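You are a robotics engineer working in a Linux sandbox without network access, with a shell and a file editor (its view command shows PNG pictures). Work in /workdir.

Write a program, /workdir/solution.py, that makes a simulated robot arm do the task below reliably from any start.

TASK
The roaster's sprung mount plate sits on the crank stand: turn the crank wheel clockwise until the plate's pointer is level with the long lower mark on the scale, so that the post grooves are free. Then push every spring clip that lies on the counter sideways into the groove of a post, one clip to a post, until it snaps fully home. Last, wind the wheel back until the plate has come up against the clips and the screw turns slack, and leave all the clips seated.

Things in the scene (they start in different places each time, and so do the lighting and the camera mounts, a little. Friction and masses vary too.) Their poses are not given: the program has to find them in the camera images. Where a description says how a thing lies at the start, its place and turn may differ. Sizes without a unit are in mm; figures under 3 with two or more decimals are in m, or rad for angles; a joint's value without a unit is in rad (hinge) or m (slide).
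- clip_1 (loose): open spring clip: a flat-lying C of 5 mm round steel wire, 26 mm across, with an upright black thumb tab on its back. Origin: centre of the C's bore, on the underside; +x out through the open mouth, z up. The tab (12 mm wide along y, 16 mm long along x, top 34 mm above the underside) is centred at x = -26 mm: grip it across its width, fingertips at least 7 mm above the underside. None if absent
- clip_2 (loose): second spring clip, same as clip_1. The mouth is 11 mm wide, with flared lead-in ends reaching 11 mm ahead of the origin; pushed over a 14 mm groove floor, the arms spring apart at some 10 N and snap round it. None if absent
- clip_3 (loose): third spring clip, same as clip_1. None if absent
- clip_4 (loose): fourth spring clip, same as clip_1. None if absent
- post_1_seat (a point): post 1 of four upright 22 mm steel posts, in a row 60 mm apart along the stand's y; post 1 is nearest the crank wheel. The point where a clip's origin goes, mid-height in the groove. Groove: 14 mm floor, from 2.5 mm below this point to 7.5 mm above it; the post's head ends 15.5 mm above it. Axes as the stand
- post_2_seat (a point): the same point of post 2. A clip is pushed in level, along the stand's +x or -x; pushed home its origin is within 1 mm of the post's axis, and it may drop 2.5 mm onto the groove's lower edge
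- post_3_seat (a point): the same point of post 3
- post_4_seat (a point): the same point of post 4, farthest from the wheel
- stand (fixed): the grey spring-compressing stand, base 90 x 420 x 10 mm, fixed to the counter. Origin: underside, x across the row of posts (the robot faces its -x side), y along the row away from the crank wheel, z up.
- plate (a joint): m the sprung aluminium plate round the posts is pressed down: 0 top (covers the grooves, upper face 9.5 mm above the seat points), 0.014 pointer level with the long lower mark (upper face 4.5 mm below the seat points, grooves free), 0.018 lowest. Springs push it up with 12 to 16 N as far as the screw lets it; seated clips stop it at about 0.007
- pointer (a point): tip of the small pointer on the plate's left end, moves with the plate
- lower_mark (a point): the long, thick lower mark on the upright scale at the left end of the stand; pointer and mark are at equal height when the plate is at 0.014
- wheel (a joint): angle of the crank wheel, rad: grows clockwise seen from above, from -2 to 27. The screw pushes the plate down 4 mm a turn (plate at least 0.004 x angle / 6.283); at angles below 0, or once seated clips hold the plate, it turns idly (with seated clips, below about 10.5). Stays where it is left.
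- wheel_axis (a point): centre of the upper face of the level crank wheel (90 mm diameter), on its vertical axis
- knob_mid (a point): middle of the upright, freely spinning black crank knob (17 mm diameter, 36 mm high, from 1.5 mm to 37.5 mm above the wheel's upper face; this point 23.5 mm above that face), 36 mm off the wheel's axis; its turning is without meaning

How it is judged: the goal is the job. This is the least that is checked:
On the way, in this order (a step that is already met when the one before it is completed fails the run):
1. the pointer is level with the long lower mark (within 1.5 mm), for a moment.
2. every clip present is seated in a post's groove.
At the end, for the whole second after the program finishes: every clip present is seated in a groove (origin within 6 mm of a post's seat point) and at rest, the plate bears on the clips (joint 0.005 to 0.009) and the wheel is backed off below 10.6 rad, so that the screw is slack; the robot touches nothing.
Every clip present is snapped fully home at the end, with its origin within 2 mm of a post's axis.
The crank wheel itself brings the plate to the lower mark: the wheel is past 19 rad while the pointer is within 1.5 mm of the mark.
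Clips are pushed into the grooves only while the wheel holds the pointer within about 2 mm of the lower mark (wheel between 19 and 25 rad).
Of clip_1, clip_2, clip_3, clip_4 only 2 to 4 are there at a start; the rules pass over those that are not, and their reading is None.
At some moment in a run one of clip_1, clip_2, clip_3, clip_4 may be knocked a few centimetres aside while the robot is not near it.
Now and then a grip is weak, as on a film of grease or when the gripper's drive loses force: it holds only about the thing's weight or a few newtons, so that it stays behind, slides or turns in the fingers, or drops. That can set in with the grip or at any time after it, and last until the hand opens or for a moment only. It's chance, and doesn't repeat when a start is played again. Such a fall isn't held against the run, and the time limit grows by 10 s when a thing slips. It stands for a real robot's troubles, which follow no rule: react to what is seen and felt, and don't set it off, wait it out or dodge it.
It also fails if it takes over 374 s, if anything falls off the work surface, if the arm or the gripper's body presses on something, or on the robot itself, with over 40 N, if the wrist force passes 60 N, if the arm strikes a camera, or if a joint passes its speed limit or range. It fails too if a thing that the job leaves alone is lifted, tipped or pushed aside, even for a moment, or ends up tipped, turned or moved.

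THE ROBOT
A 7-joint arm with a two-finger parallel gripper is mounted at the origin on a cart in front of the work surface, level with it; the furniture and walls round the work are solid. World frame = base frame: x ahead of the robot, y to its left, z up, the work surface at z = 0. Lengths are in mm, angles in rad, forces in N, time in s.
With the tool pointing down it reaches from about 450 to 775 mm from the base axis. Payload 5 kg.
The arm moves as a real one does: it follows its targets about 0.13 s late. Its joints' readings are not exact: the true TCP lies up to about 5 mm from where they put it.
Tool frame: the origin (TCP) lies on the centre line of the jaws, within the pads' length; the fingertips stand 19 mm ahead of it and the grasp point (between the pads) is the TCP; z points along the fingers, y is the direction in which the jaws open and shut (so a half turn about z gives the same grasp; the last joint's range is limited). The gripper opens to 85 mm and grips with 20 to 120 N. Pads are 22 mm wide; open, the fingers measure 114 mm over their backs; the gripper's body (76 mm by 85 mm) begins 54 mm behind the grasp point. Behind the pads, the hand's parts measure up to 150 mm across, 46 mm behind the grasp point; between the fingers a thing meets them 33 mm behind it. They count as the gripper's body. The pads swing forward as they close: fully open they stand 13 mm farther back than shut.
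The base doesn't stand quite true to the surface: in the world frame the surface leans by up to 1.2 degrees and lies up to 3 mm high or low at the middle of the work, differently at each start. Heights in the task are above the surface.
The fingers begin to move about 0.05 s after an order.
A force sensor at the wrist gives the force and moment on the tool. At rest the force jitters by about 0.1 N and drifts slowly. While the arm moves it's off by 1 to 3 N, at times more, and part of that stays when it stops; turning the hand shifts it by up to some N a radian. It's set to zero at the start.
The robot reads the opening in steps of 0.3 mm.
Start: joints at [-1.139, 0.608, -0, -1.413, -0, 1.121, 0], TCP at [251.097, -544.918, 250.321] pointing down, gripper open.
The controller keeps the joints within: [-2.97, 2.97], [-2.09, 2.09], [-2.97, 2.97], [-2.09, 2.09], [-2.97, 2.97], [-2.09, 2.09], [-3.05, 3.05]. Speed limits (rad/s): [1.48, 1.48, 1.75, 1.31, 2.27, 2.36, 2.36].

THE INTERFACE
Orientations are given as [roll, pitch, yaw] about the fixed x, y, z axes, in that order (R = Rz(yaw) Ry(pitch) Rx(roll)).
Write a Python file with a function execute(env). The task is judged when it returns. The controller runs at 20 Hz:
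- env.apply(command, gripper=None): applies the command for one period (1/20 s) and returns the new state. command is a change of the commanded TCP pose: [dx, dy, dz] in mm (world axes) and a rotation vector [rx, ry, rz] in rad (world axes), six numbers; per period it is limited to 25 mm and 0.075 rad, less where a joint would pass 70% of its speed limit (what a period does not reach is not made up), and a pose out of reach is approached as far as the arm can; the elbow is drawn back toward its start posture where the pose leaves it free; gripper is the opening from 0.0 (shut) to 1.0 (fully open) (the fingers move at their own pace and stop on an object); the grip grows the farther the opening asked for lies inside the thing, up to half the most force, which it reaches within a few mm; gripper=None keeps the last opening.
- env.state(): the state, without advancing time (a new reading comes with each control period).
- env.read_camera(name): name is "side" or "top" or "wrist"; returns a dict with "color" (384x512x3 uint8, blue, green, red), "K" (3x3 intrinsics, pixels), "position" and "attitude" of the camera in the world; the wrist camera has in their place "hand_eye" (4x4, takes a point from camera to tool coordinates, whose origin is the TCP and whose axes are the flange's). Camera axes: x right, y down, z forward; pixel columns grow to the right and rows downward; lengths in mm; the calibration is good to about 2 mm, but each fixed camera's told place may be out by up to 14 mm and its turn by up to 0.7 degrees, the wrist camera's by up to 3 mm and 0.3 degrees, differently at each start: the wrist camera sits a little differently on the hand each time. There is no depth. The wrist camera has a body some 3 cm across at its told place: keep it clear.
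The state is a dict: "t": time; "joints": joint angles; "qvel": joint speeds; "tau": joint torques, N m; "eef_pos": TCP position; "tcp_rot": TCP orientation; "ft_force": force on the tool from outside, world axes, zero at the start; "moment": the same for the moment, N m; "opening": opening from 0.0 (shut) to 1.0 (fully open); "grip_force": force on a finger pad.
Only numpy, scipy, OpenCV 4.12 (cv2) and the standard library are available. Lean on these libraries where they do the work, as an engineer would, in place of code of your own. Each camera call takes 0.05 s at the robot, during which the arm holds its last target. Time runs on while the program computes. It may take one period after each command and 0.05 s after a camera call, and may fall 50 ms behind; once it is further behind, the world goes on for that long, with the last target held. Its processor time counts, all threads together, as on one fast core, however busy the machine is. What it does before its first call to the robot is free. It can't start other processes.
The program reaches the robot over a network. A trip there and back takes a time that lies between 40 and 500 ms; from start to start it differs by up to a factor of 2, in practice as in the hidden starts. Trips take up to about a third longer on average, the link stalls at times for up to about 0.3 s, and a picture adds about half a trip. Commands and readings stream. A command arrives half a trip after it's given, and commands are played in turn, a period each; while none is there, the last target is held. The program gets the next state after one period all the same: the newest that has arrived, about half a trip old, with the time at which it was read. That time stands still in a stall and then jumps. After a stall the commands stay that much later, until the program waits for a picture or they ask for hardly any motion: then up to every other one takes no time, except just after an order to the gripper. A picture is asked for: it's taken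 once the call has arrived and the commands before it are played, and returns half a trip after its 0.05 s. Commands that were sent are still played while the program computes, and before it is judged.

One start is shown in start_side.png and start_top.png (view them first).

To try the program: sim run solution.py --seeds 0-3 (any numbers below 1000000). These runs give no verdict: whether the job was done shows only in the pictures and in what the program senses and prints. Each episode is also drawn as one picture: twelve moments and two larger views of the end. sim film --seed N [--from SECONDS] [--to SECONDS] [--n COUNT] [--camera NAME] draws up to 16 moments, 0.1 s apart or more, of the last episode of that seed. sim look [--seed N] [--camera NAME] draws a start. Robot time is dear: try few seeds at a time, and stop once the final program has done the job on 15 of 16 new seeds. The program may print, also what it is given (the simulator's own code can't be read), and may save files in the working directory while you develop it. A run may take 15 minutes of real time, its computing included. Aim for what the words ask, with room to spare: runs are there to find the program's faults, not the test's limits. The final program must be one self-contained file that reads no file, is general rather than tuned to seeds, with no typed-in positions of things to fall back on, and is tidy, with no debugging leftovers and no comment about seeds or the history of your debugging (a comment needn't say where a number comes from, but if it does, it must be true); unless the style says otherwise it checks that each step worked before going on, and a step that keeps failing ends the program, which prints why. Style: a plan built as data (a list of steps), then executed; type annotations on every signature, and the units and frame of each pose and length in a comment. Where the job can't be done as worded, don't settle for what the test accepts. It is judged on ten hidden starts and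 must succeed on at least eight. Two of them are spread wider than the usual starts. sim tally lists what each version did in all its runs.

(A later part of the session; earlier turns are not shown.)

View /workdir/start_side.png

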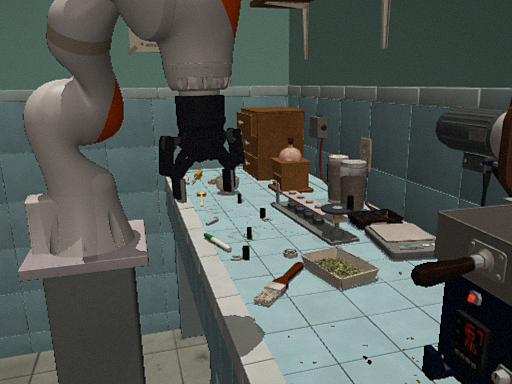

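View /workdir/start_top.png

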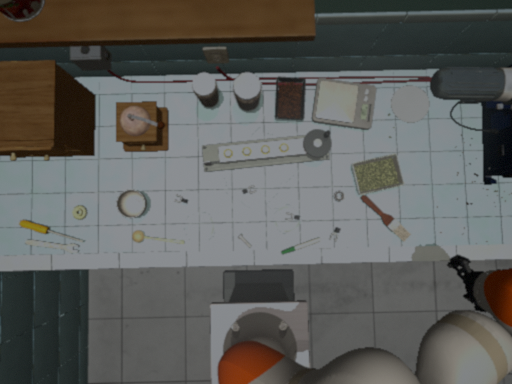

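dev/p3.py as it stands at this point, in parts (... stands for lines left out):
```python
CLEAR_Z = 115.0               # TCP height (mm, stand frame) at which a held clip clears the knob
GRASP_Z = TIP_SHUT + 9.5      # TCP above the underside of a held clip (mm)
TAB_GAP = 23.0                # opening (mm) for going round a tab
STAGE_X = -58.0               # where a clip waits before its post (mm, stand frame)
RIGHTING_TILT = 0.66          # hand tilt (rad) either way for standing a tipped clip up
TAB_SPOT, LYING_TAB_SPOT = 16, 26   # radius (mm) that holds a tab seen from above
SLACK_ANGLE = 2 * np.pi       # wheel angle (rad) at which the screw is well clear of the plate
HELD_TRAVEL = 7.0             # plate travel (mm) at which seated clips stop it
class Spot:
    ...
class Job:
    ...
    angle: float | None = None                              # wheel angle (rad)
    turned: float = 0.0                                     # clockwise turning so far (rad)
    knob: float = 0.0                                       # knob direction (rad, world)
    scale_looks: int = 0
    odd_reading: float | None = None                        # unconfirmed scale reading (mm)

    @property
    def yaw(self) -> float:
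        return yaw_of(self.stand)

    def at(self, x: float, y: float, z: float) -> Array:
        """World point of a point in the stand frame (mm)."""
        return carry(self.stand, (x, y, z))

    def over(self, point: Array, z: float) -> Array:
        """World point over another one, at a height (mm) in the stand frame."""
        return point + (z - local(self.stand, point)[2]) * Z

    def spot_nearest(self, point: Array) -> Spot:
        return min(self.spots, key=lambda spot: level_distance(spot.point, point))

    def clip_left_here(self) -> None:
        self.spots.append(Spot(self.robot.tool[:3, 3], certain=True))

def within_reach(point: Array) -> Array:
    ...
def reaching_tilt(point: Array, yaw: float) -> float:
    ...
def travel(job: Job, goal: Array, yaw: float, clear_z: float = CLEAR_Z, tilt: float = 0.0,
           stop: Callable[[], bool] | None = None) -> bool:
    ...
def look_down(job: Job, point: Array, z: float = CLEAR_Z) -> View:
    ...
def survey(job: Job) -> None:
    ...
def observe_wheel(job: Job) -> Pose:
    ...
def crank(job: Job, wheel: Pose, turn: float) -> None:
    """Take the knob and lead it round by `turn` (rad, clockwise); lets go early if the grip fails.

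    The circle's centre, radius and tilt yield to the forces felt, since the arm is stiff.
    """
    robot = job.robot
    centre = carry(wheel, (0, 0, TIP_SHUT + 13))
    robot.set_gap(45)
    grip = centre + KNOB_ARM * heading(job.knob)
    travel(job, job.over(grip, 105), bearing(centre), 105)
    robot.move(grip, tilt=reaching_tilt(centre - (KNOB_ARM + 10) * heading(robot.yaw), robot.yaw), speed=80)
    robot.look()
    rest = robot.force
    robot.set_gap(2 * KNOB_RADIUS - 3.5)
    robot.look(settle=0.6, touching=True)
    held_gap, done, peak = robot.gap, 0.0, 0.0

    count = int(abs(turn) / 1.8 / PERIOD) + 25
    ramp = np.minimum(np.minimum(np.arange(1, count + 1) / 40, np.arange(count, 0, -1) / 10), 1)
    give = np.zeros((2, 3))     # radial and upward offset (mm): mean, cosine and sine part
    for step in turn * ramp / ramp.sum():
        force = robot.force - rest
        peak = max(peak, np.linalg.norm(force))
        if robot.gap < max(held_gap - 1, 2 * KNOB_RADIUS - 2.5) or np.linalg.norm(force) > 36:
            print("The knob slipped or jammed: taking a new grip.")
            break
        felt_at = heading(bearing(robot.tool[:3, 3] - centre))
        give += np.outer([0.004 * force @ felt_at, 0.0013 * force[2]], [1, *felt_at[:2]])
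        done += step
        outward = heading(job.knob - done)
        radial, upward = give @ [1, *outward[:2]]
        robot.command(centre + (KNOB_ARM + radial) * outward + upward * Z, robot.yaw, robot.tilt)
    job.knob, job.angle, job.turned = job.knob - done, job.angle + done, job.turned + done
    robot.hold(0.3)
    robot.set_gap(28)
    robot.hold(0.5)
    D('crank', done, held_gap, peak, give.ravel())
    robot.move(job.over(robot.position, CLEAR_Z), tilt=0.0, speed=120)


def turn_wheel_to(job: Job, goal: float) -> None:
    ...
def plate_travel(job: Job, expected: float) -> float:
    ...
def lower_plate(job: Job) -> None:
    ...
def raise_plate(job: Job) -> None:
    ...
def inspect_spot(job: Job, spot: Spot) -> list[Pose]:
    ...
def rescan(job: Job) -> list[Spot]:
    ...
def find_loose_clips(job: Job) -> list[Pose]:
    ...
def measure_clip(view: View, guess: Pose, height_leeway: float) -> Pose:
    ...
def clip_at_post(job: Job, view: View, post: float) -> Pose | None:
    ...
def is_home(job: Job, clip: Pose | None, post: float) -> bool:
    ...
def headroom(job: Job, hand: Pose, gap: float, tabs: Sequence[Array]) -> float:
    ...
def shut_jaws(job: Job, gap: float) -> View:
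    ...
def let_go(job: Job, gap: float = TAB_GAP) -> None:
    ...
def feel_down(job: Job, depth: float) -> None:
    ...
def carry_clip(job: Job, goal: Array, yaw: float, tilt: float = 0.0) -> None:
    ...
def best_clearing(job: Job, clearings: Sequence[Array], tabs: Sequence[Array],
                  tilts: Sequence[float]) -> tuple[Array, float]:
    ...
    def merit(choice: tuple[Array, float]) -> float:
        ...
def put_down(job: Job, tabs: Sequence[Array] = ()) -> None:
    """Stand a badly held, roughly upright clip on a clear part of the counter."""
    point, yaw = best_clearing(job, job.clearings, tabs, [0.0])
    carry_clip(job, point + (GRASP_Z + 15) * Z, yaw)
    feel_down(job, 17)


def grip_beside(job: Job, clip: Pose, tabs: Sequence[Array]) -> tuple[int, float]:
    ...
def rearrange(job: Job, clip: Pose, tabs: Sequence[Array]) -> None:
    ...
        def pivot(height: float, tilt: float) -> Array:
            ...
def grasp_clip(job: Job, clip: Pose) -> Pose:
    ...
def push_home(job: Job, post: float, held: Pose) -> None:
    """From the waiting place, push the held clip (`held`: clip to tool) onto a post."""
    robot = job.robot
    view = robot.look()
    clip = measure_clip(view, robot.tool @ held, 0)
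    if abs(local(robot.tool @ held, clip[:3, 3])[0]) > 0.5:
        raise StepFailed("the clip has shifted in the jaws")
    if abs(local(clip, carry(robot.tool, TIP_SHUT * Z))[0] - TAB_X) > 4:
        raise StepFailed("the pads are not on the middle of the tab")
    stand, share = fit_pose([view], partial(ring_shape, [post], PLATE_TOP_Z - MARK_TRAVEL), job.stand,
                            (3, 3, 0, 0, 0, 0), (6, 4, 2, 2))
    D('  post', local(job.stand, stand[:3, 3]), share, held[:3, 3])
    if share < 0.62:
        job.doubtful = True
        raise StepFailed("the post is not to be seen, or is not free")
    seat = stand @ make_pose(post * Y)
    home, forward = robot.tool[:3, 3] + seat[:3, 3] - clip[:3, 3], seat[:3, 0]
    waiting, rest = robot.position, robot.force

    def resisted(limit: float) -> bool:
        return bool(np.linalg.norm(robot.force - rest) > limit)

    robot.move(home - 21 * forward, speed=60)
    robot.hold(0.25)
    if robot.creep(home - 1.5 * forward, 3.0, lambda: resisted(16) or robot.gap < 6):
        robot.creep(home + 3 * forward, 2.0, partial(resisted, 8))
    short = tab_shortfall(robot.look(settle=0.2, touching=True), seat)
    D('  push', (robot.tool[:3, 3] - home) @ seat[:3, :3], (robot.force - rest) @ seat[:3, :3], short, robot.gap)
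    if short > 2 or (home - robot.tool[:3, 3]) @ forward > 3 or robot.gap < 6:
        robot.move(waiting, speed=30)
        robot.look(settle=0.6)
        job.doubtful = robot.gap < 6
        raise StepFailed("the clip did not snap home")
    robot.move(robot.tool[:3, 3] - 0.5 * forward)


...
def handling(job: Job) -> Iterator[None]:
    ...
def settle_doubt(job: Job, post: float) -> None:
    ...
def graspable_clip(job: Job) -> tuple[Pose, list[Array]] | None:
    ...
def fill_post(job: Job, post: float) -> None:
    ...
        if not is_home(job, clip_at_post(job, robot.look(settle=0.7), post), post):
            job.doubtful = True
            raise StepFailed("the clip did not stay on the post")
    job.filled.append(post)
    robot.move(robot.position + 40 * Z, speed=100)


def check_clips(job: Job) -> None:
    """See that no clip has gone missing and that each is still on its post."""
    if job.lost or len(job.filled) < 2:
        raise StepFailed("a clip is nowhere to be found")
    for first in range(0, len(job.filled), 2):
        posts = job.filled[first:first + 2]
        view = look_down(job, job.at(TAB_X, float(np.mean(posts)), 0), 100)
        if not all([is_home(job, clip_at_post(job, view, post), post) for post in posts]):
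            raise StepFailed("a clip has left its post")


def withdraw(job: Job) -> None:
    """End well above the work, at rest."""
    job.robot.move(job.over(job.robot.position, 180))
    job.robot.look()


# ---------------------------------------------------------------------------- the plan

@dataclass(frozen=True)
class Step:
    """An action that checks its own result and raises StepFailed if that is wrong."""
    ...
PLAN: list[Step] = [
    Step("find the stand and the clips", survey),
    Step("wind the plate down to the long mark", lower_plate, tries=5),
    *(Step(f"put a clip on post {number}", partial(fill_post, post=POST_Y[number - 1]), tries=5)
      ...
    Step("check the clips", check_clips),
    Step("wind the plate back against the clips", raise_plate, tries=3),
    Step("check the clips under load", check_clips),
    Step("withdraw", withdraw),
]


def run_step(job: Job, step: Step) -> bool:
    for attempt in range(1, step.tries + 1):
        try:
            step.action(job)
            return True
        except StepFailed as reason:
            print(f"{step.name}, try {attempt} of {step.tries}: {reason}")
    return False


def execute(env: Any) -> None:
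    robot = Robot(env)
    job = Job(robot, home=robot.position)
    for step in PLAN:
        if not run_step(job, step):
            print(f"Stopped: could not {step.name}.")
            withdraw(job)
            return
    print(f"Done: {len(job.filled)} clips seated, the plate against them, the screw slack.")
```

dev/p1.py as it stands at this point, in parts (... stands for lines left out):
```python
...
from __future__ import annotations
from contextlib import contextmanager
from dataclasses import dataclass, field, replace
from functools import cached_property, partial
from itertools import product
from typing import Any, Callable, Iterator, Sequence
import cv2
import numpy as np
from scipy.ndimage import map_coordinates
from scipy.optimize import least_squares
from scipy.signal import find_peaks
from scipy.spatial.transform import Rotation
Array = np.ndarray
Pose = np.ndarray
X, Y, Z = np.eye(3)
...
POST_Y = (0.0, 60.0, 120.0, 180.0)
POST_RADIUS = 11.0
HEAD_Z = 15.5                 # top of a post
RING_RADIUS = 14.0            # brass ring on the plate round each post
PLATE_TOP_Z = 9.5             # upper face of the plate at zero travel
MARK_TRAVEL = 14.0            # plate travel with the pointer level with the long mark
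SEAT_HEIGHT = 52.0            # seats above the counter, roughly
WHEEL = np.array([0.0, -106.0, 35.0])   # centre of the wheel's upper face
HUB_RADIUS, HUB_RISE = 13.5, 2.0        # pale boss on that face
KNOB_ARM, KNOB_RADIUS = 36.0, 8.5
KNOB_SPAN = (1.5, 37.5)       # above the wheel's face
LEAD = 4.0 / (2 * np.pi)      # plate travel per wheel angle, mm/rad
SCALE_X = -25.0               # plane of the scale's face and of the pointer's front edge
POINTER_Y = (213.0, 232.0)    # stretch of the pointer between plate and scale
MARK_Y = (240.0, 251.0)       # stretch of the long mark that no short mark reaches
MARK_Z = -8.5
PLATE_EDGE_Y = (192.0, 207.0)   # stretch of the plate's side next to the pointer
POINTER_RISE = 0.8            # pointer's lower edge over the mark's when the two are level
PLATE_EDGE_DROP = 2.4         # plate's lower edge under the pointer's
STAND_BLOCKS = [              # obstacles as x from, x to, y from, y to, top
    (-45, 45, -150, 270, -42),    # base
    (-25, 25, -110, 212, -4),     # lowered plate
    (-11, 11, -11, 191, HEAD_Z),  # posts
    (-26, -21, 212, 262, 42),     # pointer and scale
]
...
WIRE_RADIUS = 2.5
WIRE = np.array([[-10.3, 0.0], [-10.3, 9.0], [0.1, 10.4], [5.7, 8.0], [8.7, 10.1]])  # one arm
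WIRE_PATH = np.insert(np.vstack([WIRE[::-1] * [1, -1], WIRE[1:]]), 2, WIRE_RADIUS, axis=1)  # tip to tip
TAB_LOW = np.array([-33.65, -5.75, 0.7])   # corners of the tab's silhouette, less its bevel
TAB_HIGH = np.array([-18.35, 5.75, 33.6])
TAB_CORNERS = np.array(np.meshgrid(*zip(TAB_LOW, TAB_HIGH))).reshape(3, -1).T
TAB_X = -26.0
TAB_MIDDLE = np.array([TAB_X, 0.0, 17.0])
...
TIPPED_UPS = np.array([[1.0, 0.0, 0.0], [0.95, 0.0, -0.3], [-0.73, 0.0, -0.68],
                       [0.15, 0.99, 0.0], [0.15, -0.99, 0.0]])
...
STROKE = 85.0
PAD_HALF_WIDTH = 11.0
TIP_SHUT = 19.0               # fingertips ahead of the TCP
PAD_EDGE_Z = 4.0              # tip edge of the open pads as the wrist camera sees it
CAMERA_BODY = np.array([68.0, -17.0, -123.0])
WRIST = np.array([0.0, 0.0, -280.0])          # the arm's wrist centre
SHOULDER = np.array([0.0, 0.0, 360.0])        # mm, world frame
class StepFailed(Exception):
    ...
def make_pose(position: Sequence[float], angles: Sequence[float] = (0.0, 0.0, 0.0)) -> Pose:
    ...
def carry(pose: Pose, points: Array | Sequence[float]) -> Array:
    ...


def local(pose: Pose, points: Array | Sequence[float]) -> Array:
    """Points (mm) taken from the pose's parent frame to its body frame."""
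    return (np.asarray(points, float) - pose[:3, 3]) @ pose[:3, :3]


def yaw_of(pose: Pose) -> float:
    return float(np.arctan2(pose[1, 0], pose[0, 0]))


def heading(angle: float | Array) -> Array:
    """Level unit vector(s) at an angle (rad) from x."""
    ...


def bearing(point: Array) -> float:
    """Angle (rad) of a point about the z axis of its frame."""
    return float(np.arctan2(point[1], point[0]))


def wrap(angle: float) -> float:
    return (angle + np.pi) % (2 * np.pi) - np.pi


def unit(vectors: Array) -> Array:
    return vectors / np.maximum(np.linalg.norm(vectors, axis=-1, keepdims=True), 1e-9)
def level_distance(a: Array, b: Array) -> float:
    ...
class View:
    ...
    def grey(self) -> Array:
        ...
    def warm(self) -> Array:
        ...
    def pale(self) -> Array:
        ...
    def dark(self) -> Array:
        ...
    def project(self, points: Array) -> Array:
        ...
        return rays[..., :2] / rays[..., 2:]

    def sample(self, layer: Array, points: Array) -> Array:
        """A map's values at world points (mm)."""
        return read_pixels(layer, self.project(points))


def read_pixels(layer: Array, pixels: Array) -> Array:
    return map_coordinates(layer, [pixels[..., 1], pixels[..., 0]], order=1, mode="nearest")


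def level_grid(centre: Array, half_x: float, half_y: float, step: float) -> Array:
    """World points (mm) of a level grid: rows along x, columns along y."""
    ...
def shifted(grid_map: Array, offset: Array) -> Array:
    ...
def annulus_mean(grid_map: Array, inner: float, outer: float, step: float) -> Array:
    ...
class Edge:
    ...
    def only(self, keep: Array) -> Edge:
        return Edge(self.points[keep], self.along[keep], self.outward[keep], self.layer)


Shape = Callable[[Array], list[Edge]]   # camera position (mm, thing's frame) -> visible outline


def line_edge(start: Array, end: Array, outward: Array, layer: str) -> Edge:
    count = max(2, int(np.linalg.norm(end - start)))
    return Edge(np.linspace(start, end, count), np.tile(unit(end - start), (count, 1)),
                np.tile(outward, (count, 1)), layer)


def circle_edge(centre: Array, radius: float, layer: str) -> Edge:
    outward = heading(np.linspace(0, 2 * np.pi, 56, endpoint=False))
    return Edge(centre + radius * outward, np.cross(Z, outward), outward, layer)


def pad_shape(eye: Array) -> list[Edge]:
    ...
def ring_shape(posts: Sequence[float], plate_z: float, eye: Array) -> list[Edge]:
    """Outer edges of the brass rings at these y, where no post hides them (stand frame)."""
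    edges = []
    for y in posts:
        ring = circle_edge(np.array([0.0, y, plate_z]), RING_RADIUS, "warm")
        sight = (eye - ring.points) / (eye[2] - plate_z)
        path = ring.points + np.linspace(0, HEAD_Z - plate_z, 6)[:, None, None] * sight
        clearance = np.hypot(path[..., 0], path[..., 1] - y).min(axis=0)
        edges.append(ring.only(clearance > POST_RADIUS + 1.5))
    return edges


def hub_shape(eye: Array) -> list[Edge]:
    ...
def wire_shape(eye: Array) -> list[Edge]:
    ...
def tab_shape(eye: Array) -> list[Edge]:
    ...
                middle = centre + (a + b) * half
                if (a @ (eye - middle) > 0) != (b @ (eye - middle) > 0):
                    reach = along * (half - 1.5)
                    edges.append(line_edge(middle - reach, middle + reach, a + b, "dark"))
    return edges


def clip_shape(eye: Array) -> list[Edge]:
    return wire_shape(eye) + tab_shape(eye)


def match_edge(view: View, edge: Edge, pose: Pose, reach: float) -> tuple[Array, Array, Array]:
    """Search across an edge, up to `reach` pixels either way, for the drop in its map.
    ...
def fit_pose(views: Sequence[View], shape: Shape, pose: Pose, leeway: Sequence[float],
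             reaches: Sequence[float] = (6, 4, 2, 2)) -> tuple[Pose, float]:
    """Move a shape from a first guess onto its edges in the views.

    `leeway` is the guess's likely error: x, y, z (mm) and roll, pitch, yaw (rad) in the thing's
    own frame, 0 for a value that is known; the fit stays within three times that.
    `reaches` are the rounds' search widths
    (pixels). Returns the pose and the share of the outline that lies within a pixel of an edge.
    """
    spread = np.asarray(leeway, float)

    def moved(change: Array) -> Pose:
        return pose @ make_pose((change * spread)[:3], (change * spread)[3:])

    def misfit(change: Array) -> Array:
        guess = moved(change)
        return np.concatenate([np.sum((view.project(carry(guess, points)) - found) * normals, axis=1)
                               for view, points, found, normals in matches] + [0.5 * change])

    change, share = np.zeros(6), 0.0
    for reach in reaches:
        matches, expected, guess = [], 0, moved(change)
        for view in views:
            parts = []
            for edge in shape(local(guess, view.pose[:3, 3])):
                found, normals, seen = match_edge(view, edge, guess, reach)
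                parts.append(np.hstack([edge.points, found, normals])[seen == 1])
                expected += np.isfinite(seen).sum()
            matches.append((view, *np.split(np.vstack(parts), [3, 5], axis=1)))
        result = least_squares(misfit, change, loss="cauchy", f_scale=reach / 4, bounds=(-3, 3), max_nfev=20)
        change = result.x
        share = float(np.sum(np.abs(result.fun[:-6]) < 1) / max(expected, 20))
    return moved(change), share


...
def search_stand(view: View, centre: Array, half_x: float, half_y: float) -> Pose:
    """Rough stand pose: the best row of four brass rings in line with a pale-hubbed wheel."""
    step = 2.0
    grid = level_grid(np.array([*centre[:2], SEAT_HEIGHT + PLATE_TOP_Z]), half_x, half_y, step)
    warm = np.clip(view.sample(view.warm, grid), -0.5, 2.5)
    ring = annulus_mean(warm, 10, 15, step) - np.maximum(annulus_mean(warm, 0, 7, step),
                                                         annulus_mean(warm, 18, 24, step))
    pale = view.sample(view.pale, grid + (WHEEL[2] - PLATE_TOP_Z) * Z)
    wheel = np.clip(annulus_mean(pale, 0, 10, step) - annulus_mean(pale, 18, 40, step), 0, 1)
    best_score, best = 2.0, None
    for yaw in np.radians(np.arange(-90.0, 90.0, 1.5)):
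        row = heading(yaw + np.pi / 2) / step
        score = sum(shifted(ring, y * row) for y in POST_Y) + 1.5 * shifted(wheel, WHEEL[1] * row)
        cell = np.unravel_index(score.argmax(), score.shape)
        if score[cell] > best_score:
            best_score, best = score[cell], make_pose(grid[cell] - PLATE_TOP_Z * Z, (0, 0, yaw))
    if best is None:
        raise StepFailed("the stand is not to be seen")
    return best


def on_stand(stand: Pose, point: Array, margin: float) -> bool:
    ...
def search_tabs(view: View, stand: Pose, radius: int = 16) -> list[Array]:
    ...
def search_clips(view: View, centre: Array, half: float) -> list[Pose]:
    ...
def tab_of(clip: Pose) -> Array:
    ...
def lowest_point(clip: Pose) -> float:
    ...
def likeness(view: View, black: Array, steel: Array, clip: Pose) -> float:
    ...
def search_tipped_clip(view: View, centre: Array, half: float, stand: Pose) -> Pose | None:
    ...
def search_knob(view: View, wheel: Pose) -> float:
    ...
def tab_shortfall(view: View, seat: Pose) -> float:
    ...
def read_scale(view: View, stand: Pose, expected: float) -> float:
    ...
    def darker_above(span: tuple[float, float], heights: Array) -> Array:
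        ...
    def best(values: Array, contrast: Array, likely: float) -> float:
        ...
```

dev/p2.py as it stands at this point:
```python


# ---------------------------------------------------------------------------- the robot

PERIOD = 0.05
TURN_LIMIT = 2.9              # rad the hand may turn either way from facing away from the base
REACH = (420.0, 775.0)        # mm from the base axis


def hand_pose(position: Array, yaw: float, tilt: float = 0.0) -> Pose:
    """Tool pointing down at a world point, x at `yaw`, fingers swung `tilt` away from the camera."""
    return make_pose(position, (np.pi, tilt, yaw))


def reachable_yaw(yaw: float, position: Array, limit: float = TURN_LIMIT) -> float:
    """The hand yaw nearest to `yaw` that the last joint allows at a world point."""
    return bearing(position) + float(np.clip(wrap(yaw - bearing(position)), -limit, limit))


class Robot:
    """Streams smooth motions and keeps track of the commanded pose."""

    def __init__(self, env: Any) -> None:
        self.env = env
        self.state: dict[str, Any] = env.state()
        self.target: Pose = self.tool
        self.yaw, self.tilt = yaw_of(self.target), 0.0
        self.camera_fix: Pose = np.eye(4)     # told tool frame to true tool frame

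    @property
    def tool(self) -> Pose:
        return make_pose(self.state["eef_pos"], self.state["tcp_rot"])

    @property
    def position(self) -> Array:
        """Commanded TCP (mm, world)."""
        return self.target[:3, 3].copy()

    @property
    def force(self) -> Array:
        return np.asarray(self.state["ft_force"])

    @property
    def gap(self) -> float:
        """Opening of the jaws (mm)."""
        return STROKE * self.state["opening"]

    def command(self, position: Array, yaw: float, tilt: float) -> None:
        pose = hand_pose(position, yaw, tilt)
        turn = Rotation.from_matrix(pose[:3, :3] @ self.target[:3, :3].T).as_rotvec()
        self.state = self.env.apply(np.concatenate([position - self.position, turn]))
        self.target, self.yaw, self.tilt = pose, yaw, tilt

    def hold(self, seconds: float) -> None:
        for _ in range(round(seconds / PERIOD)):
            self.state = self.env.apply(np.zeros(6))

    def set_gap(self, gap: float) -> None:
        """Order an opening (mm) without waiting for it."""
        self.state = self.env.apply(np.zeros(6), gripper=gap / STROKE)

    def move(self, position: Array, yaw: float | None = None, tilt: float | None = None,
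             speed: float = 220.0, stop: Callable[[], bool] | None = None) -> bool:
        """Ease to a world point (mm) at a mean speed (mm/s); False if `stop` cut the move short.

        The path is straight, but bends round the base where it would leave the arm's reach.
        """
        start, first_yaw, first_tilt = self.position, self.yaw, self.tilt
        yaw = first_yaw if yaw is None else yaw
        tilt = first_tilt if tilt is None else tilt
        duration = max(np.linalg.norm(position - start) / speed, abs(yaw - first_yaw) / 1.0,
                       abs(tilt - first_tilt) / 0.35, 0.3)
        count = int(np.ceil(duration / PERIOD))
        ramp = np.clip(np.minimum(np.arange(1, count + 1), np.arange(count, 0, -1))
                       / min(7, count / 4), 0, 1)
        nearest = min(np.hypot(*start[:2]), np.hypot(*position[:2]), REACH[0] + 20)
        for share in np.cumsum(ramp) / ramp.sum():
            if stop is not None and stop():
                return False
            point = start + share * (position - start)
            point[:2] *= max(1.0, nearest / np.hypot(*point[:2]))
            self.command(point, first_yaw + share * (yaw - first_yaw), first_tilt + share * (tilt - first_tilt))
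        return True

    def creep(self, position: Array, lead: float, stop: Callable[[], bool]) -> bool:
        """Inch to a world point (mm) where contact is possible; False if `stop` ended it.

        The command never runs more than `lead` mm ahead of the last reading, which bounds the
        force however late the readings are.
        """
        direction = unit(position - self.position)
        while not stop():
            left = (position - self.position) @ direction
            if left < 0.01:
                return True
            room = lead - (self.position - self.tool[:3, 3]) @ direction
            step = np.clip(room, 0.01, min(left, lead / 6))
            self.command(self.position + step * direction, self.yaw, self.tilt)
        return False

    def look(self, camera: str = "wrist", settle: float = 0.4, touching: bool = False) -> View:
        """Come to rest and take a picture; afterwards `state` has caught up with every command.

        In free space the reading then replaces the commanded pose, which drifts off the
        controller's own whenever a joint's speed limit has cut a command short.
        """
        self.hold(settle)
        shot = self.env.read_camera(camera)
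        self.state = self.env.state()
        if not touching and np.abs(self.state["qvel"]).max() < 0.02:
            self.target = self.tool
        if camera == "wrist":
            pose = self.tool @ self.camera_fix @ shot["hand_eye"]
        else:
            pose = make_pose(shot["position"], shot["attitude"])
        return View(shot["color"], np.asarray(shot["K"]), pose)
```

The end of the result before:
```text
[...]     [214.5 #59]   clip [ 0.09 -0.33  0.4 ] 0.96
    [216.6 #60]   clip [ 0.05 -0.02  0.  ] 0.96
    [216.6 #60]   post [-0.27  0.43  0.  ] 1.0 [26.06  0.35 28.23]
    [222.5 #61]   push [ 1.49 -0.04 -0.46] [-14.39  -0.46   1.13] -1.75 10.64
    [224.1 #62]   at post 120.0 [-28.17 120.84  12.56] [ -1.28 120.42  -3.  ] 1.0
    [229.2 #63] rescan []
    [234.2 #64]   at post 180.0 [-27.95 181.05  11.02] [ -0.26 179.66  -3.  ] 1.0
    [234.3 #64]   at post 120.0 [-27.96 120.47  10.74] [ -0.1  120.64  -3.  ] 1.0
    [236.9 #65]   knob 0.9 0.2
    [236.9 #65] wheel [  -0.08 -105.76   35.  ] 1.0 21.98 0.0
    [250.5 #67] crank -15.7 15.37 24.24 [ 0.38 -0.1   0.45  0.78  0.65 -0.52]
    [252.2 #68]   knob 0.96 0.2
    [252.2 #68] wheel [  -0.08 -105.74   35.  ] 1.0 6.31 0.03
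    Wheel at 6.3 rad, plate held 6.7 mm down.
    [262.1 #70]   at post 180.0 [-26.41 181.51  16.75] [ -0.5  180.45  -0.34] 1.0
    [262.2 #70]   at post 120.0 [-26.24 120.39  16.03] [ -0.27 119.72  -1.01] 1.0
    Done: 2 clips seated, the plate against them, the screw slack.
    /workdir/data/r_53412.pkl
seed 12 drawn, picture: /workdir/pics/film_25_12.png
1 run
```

```bash
cd /workdir; python3 - <<'E'
import re
p=open('dev/p3.py').read()
old=p[p.index("def check_clips"):p.index("def withdraw")]
new='''def check_clips(job: Job) -> None:
    """See that no clip has gone missing and that each is still on its post."""
    if job.lost or len(job.filled) < 2:
        raise StepFailed("a clip is nowhere to be found")
    offsets = []
    for first in range(0, len(job.filled), 2):
        posts = job.filled[first:first + 2]
        view = look_down(job, job.at(TAB_X, float(np.mean(posts)), 0), 100)
        for post in posts:
            clip = clip_at_post(job, view, post)
            if not is_home(job, clip, post):
                raise StepFailed("a clip has left its post")
            offsets.append(level_distance(clip[:3, 3], job.at(0, post, 0)))
    print(f"{len(offsets)} clips seen on their posts, at most {max(offsets):.1f} mm off the axis.")


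'''
p=p.replace(old,new)
p=p.replace("held_gap, done, peak = robot.gap, 0.0, 0.0","held_gap, done = robot.gap, 0.0").replace("        peak = max(peak, np.linalg.norm(force))\n","").replace("held_gap, peak, give","held_gap, give")
open('dev/p3.py','w').write(p)
E
cat > dev/build.sh <<'E'
cd /workdir; cat dev/p1.py dev/p2.py dev/p3.py | grep -vE '^\s*(if share > 0.4: )?D\(' > solution.py; python3 -m py_compile solution.py
E
bash dev/build.sh; grep -n "D(" solution.py; awk 'length>110{print FILENAME":"FNR": "length": "$0}' solution.py; python3 -m pyflakes solution.py; python3 - <<'E'
import ast,re
s=open('/workdir/solution.py').read(); t=ast.parse(s)
for n in ast.walk(t):
    if isinstance(n,ast.FunctionDef):
        if n.returns is None or any(a.annotation is None and a.arg!='self' for a in n.args.args): print('ann',n.name)
        if not ast.get_docstring(n): print('nodoc',n.name,[a.arg for a in n.args.args])
for n in t.body:
    names=[]
    if isinstance(n,ast.Assign): names=[x.id for tt in n.targets for x in ast.walk(tt) if isinstance(x,ast.Name)]
    elif isinstance(n,(ast.FunctionDef,ast.ClassDef)): names=[n.name]
    elif isinstance(n,(ast.Import,ast.ImportFrom)): names=[a.asname or a.name for a in n.names]
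    for m in names:
        if len(re.findall(r'\b'+m+r'\b',s))<2: print('unused',m)
E
grep -n -A4 "^def headroom" solution.py
```

```text
191:    return cv2.filter2D(grid_map, -1, kernel / kernel.sum())
405:        contrast = cv2.filter2D(warm, -1, wire / wire.sum() - border / border.sum())
solution.py:615: 112:             self.command(point, first_yaw + share * (yaw - first_yaw), first_tilt + share * (tilt - first_tilt))
solution.py:727: 112:     start, end = (job.over(point, max(clear_z, local(job.stand, point)[2])) for point in (robot.position, goal))
solution.py:956: 113:     rims = np.array([(11, gap / 2 + 9, TIP_SHUT), (14, gap / 2 + 15, 0), (14, gap / 2 + 33, -24), (14, 66, -72)])
solution.py:966: 114:     rooms = [z[(x > x0 - 2) & (x < x1 + 2) & (y > y0 - 2) & (y < y1 + 2)] - top for x0, x1, y0, y1, top in blocks]
solution.py:1027: 116:         outlying = max(abs(hand_part[1]) for hand in hands for hand_part in (hand[:3, 3], carry(hand, CAMERA_BODY)))
nodoc yaw_of ['pose']
nodoc wrap ['angle']
nodoc unit ['vectors']
nodoc read_pixels ['layer', 'pixels']
nodoc line_edge ['start', 'end', 'outward', 'layer']
nodoc circle_edge ['centre', 'radius', 'layer']
nodoc clip_shape ['eye']
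nodoc run_step ['job', 'step']
nodoc execute ['env']
nodoc grey ['self']
nodoc pale ['self']
nodoc dark ['self']
nodoc only ['self', 'keep']
nodoc moved ['change']
nodoc misfit ['change']
nodoc best ['values', 'contrast', 'likely']
nodoc __init__ ['self', 'env']
nodoc tool ['self']
nodoc force ['self']
nodoc command ['self', 'position', 'yaw', 'tilt']
nodoc hold ['self', 'seconds']
nodoc yaw ['self']
nodoc spot_nearest ['self', 'point']
nodoc clip_left_here ['self']
nodoc merit ['choice']
nodoc resisted ['limit']
unused annotations
unused execute
954:def headroom(job: Job, hand: Pose, gap: float, tabs: Sequence[Array]) -> float:
955-    """Least height (mm) of the hand over the stand and over other clips' tabs (world points)."""
956-    rims = np.array([(11, gap / 2 + 9, TIP_SHUT), (14, gap / 2 + 15, 0), (14, gap / 2 + 33, -24), (14, 66, -72)])
957-    rims = np.vstack([np.linspace(a, b, 6) for a, b in zip(rims, rims[1:])] + [(38, 43, -54), (45, 45, -150)])
958-    signs = np.array(list(product((-1, 0, 1), (-1, -0.8, 0.8, 1), (1,))))
```

```bash
cd /workdir; python3 - <<'E'
def sub(f,pairs):
    s=open(f).read()
    for a,b in pairs:
        assert s.count(a)==1,(f,a,s.count(a))
        s=s.replace(a,b)
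    open(f,'w').write(s)
def doc(sig,text,ind=4): return (sig+"\n", sig+"\n"+" "*ind+'"""'+text+'"""\n')
sub('dev/p1.py',[
 doc("def yaw_of(pose: Pose) -> float:","Angle (rad) of a pose's x axis about its parent frame's z."),
 doc("def wrap(angle: float) -> float:","The same direction as an angle (rad) between -pi and pi."),
 doc("def read_pixels(layer: Array, pixels: Array) -> Array:","A map's values at columns and rows (pixels), interpolated."),
 doc("def line_edge(start: Array, end: Array, outward: Array, layer: str) -> Edge:","A straight edge between two points (mm, the thing's frame)."),
 doc("def circle_edge(centre: Array, radius: float, layer: str) -> Edge:","A level circle's edge (mm, the thing's frame)."),
 doc("def clip_shape(eye: Array) -> list[Edge]:","Wire and tab together (clip frame)."),
 ('''    own frame, 0 for a value that is known; the fit stays within three times that.
    `reaches` are the rounds' search widths
    (pixels). Returns the pose and the share of the outline that lies within a pixel of an edge.
''','''    own frame, 0 for a value that is known; the fit stays within three times that. `reaches` are
    the rounds' search widths (pixels). Returns the pose and the share of the outline that lies
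    within a pixel of an edge.
'''),
 ('''"""Rough stand pose: the best row of four brass rings in line with a pale-hubbed wheel."""''',
  '''"""Rough stand pose: the best row of four brass rings in line with a pale-hubbed wheel.

    The search reaches `half_x` and `half_y` (mm) either way from a world point.
    """'''),
 ("along each cell" if False else '''"""Outer edges of the brass rings at these y, where no post hides them (stand frame)."""''','''"""Outer edges of the brass rings at these y, where no post hides them (mm, stand frame)."""'''),
])
sub('dev/p2.py',[
 ('''    def tool(self) -> Pose:
''','''    def tool(self) -> Pose:
        """Tool to world, as last read."""
'''),
 ('''    def force(self) -> Array:
''','''    def force(self) -> Array:
        """Force on the tool (N, world)."""
'''),
 doc("    def command(self, position: Array, yaw: float, tilt: float) -> None:","Send one period's step to a TCP point (mm, world) and hand yaw and tilt (rad).",8),
 ('''            self.command(point, first_yaw + share * (yaw - first_yaw), first_tilt + share * (tilt - first_tilt))
''','''            self.command(point, first_yaw + share * (yaw - first_yaw),
                         first_tilt + share * (tilt - first_tilt))
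'''),
 ("self.target: Pose = self.tool\n","self.target: Pose = self.tool         # commanded tool to world\n"),
 ('''"""Tool pointing down at a world point, x at `yaw`, fingers swung `tilt` away from the camera."""''','''"""Tool down at a world point (mm), x at `yaw`, fingers swung `tilt` (rad) away from the camera."""'''),
 ('''"""The hand yaw nearest to `yaw` that the last joint allows at a world point."""''','''"""The hand yaw (rad) nearest to `yaw` that the last joint allows at a world point (mm)."""'''),
])
sub('dev/p3.py',[
 ('''    def yaw(self) -> float:
''','''    def yaw(self) -> float:
        """Direction (rad, world) of the stand's x."""
'''),
 doc("    def spot_nearest(self, point: Array) -> Spot:","The listed spot nearest to a world point (mm).",8),
 ('''    start, end = (job.over(point, max(clear_z, local(job.stand, point)[2])) for point in (robot.position, goal))
''','''    start, end = (job.over(point, max(clear_z, local(job.stand, point)[2]))
                  for point in (robot.position, goal))
'''),
 ('''    rims = np.array([(11, gap / 2 + 9, TIP_SHUT), (14, gap / 2 + 15, 0), (14, gap / 2 + 33, -24), (14, 66, -72)])
    rims = np.vstack([np.linspace(a, b, 6) for a, b in zip(rims, rims[1:])] + [(38, 43, -54), (45, 45, -150)])
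''','''    jaw = gap / 2
    # Half width in x, half width in y, and z (mm, tool frame) along the fingers and the body.
    fingers = np.array([(11, jaw + 9, TIP_SHUT), (14, jaw + 15, 0), (14, jaw + 33, -24), (14, 66, -72)])
    body = [(38, 43, -54), (45, 45, -150)]
    rims = np.vstack([np.linspace(a, b, 6) for a, b in zip(fingers, fingers[1:])] + body)
'''),
 ('''    rooms = [z[(x > x0 - 2) & (x < x1 + 2) & (y > y0 - 2) & (y < y1 + 2)] - top for x0, x1, y0, y1, top in blocks]
''','''    rooms = [z[(x > x0 - 2) & (x < x1 + 2) & (y > y0 - 2) & (y < y1 + 2)] - top
             for x0, x1, y0, y1, top in blocks]
'''),
 ('''        outlying = max(abs(hand_part[1]) for hand in hands for hand_part in (hand[:3, 3], carry(hand, CAMERA_BODY)))
''','''        outlying = max(abs(part[1]) for hand in hands for part in (hand[:3, 3], carry(hand, CAMERA_BODY)))
'''),
 doc("def run_step(job: Job, step: Step) -> bool:","Try a step until it works or its tries are used up."),
 doc("def execute(env: Any) -> None:","Run the plan; a step that keeps failing ends it."),
 ('''"""Least height (mm) of the hand over the stand and over other clips' tabs (world points)."""''','''"""Least height (mm) of the hand, `gap` mm open, over the stand and other clips' tabs (world, mm)."""'''),
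 ('''"""Stand a badly held, roughly upright clip on a clear part of the counter."""''','''"""Stand a badly held, roughly upright clip on the counter, clear of these tabs (world, mm)."""'''),
 ('''"""From the waiting place, push the held clip (`held`: clip to tool) onto a post."""''','''"""Push the held clip (`held`: clip to tool) onto the post at this y (mm, stand frame)."""'''),
])
E
bash dev/build.sh; awk 'length>110{print FNR": "length}' solution.py; wc solution.py; sed -n 1,30p solution.py; sim run solution.py --seeds 100-103
```

```text
 1315  8039 61597 solution.py
"""Wind the sprung plate down, snap the spring clips onto the posts, wind the plate back.

Units: mm, rad, N, s; pixels where said. A Pose is a 4x4 matrix that takes points from a
body's frame to the world (robot base) frame, unless its comment names other frames.

Frames of the things:
  stand: origin on the axis of post 1 at seat height, x across the row, y along it, z up
  clip:  origin at the centre of the bore on the underside, x out of the mouth, z up
  tool:  origin at the TCP, z along the fingers, y along the jaws, x toward the camera
"""
from __future__ import annotations

from contextlib import contextmanager
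from dataclasses import dataclass, field, replace
from functools import cached_property, partial
from itertools import product
from typing import Any, Callable, Iterator, Sequence

import cv2
import numpy as np
from scipy.ndimage import map_coordinates
from scipy.optimize import least_squares
from scipy.signal import find_peaks
from scipy.spatial.transform import Rotation

Array = np.ndarray
Pose = np.ndarray
X, Y, Z = np.eye(3)

# Stand (mm, stand frame).
seed 100: ran (155.17 s, 2.62 s of it while the program computed)
  peaks (forces smoothed over 0.04 s; joint_speed as a share of its limit): {'wrist_N': 16.57, 'joint_speed': 0.62}
  printed:
    Wheel at 22.0 rad, pointer +0.1 mm from the long mark.
    The grip is weak: taking a new one.
    The grip is weak: taking a new one.
    3 clips seen on their posts, at most 0.6 mm off the axis.
    Wheel at 6.3 rad, plate held 6.7 mm down.
    3 clips seen on their posts, at most 0.7 mm off the axis.
    Done: 3 clips seated, the plate against them, the screw slack.
seed 101: ran (156.24 s, 3.06 s of it while the program computed)
  peaks (forces smoothed over 0.04 s; joint_speed as a share of its limit): {'wrist_N': 31.46, 'joint_speed': 0.5}
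  printed:
    Wheel at 22.0 rad, pointer -0.2 mm from the long mark.
    4 clips seen on their posts, at most 1.2 mm off the axis.
    Wheel at 6.3 rad, plate held 7.1 mm down.
    4 clips seen on their posts, at most 0.8 mm off the axis.
    Done: 4 clips seated, the plate against them, the screw slack.
seed 102: ran (142.52 s, 2.27 s of it while the program computed)
  peaks (forces smoothed over 0.04 s; joint_speed as a share of its limit): {'wrist_N': 20.05, 'joint_speed': 0.59}
  printed:
    Wheel at 22.0 rad, pointer +0.3 mm from the long mark.
    put a clip on post 3, try 1 of 5: the clip has shifted in the jaws
    2 clips seen on their posts, at most 0.6 mm off the axis.
    Wheel at 6.3 rad, plate held 7.3 mm down.
    2 clips seen on their posts, at most 1.4 mm off the axis.
    Done: 2 clips seated, the plate against them, the screw slack.
seed 103: ran (143.62 s, 2.5 s of it while the program computed)
  peaks (forces smoothed over 0.04 s; joint_speed as a share of its limit): {'wrist_N': 17.58, 'joint_speed': 0.65}
  printed:
    Wheel at 22.0 rad, pointer +0.3 mm from the long mark.
    3 clips seen on their posts, at most 0.9 mm off the axis.
    Wheel at 6.3 rad, plate held 6.6 mm down.
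    3 clips seen on their posts, at most 1.7 mm off the axis.
    Done: 3 clips seated, the plate against them, the screw slack.
seed 100 drawn, picture: /workdir/pics/film_29_100.png
seed 101 drawn, picture: /workdir/pics/film_29_101.png
seed 102 drawn, picture: /workdir/pics/film_29_102.png
seed 103 drawn, picture: /workdir/pics/film_29_103.png
4 run
```

View /workdir/pics/film_29_100.png

View /workdir/pics/film_29_101.png

View /workdir/pics/film_29_102.png

View /workdir/pics/film_29_103.png

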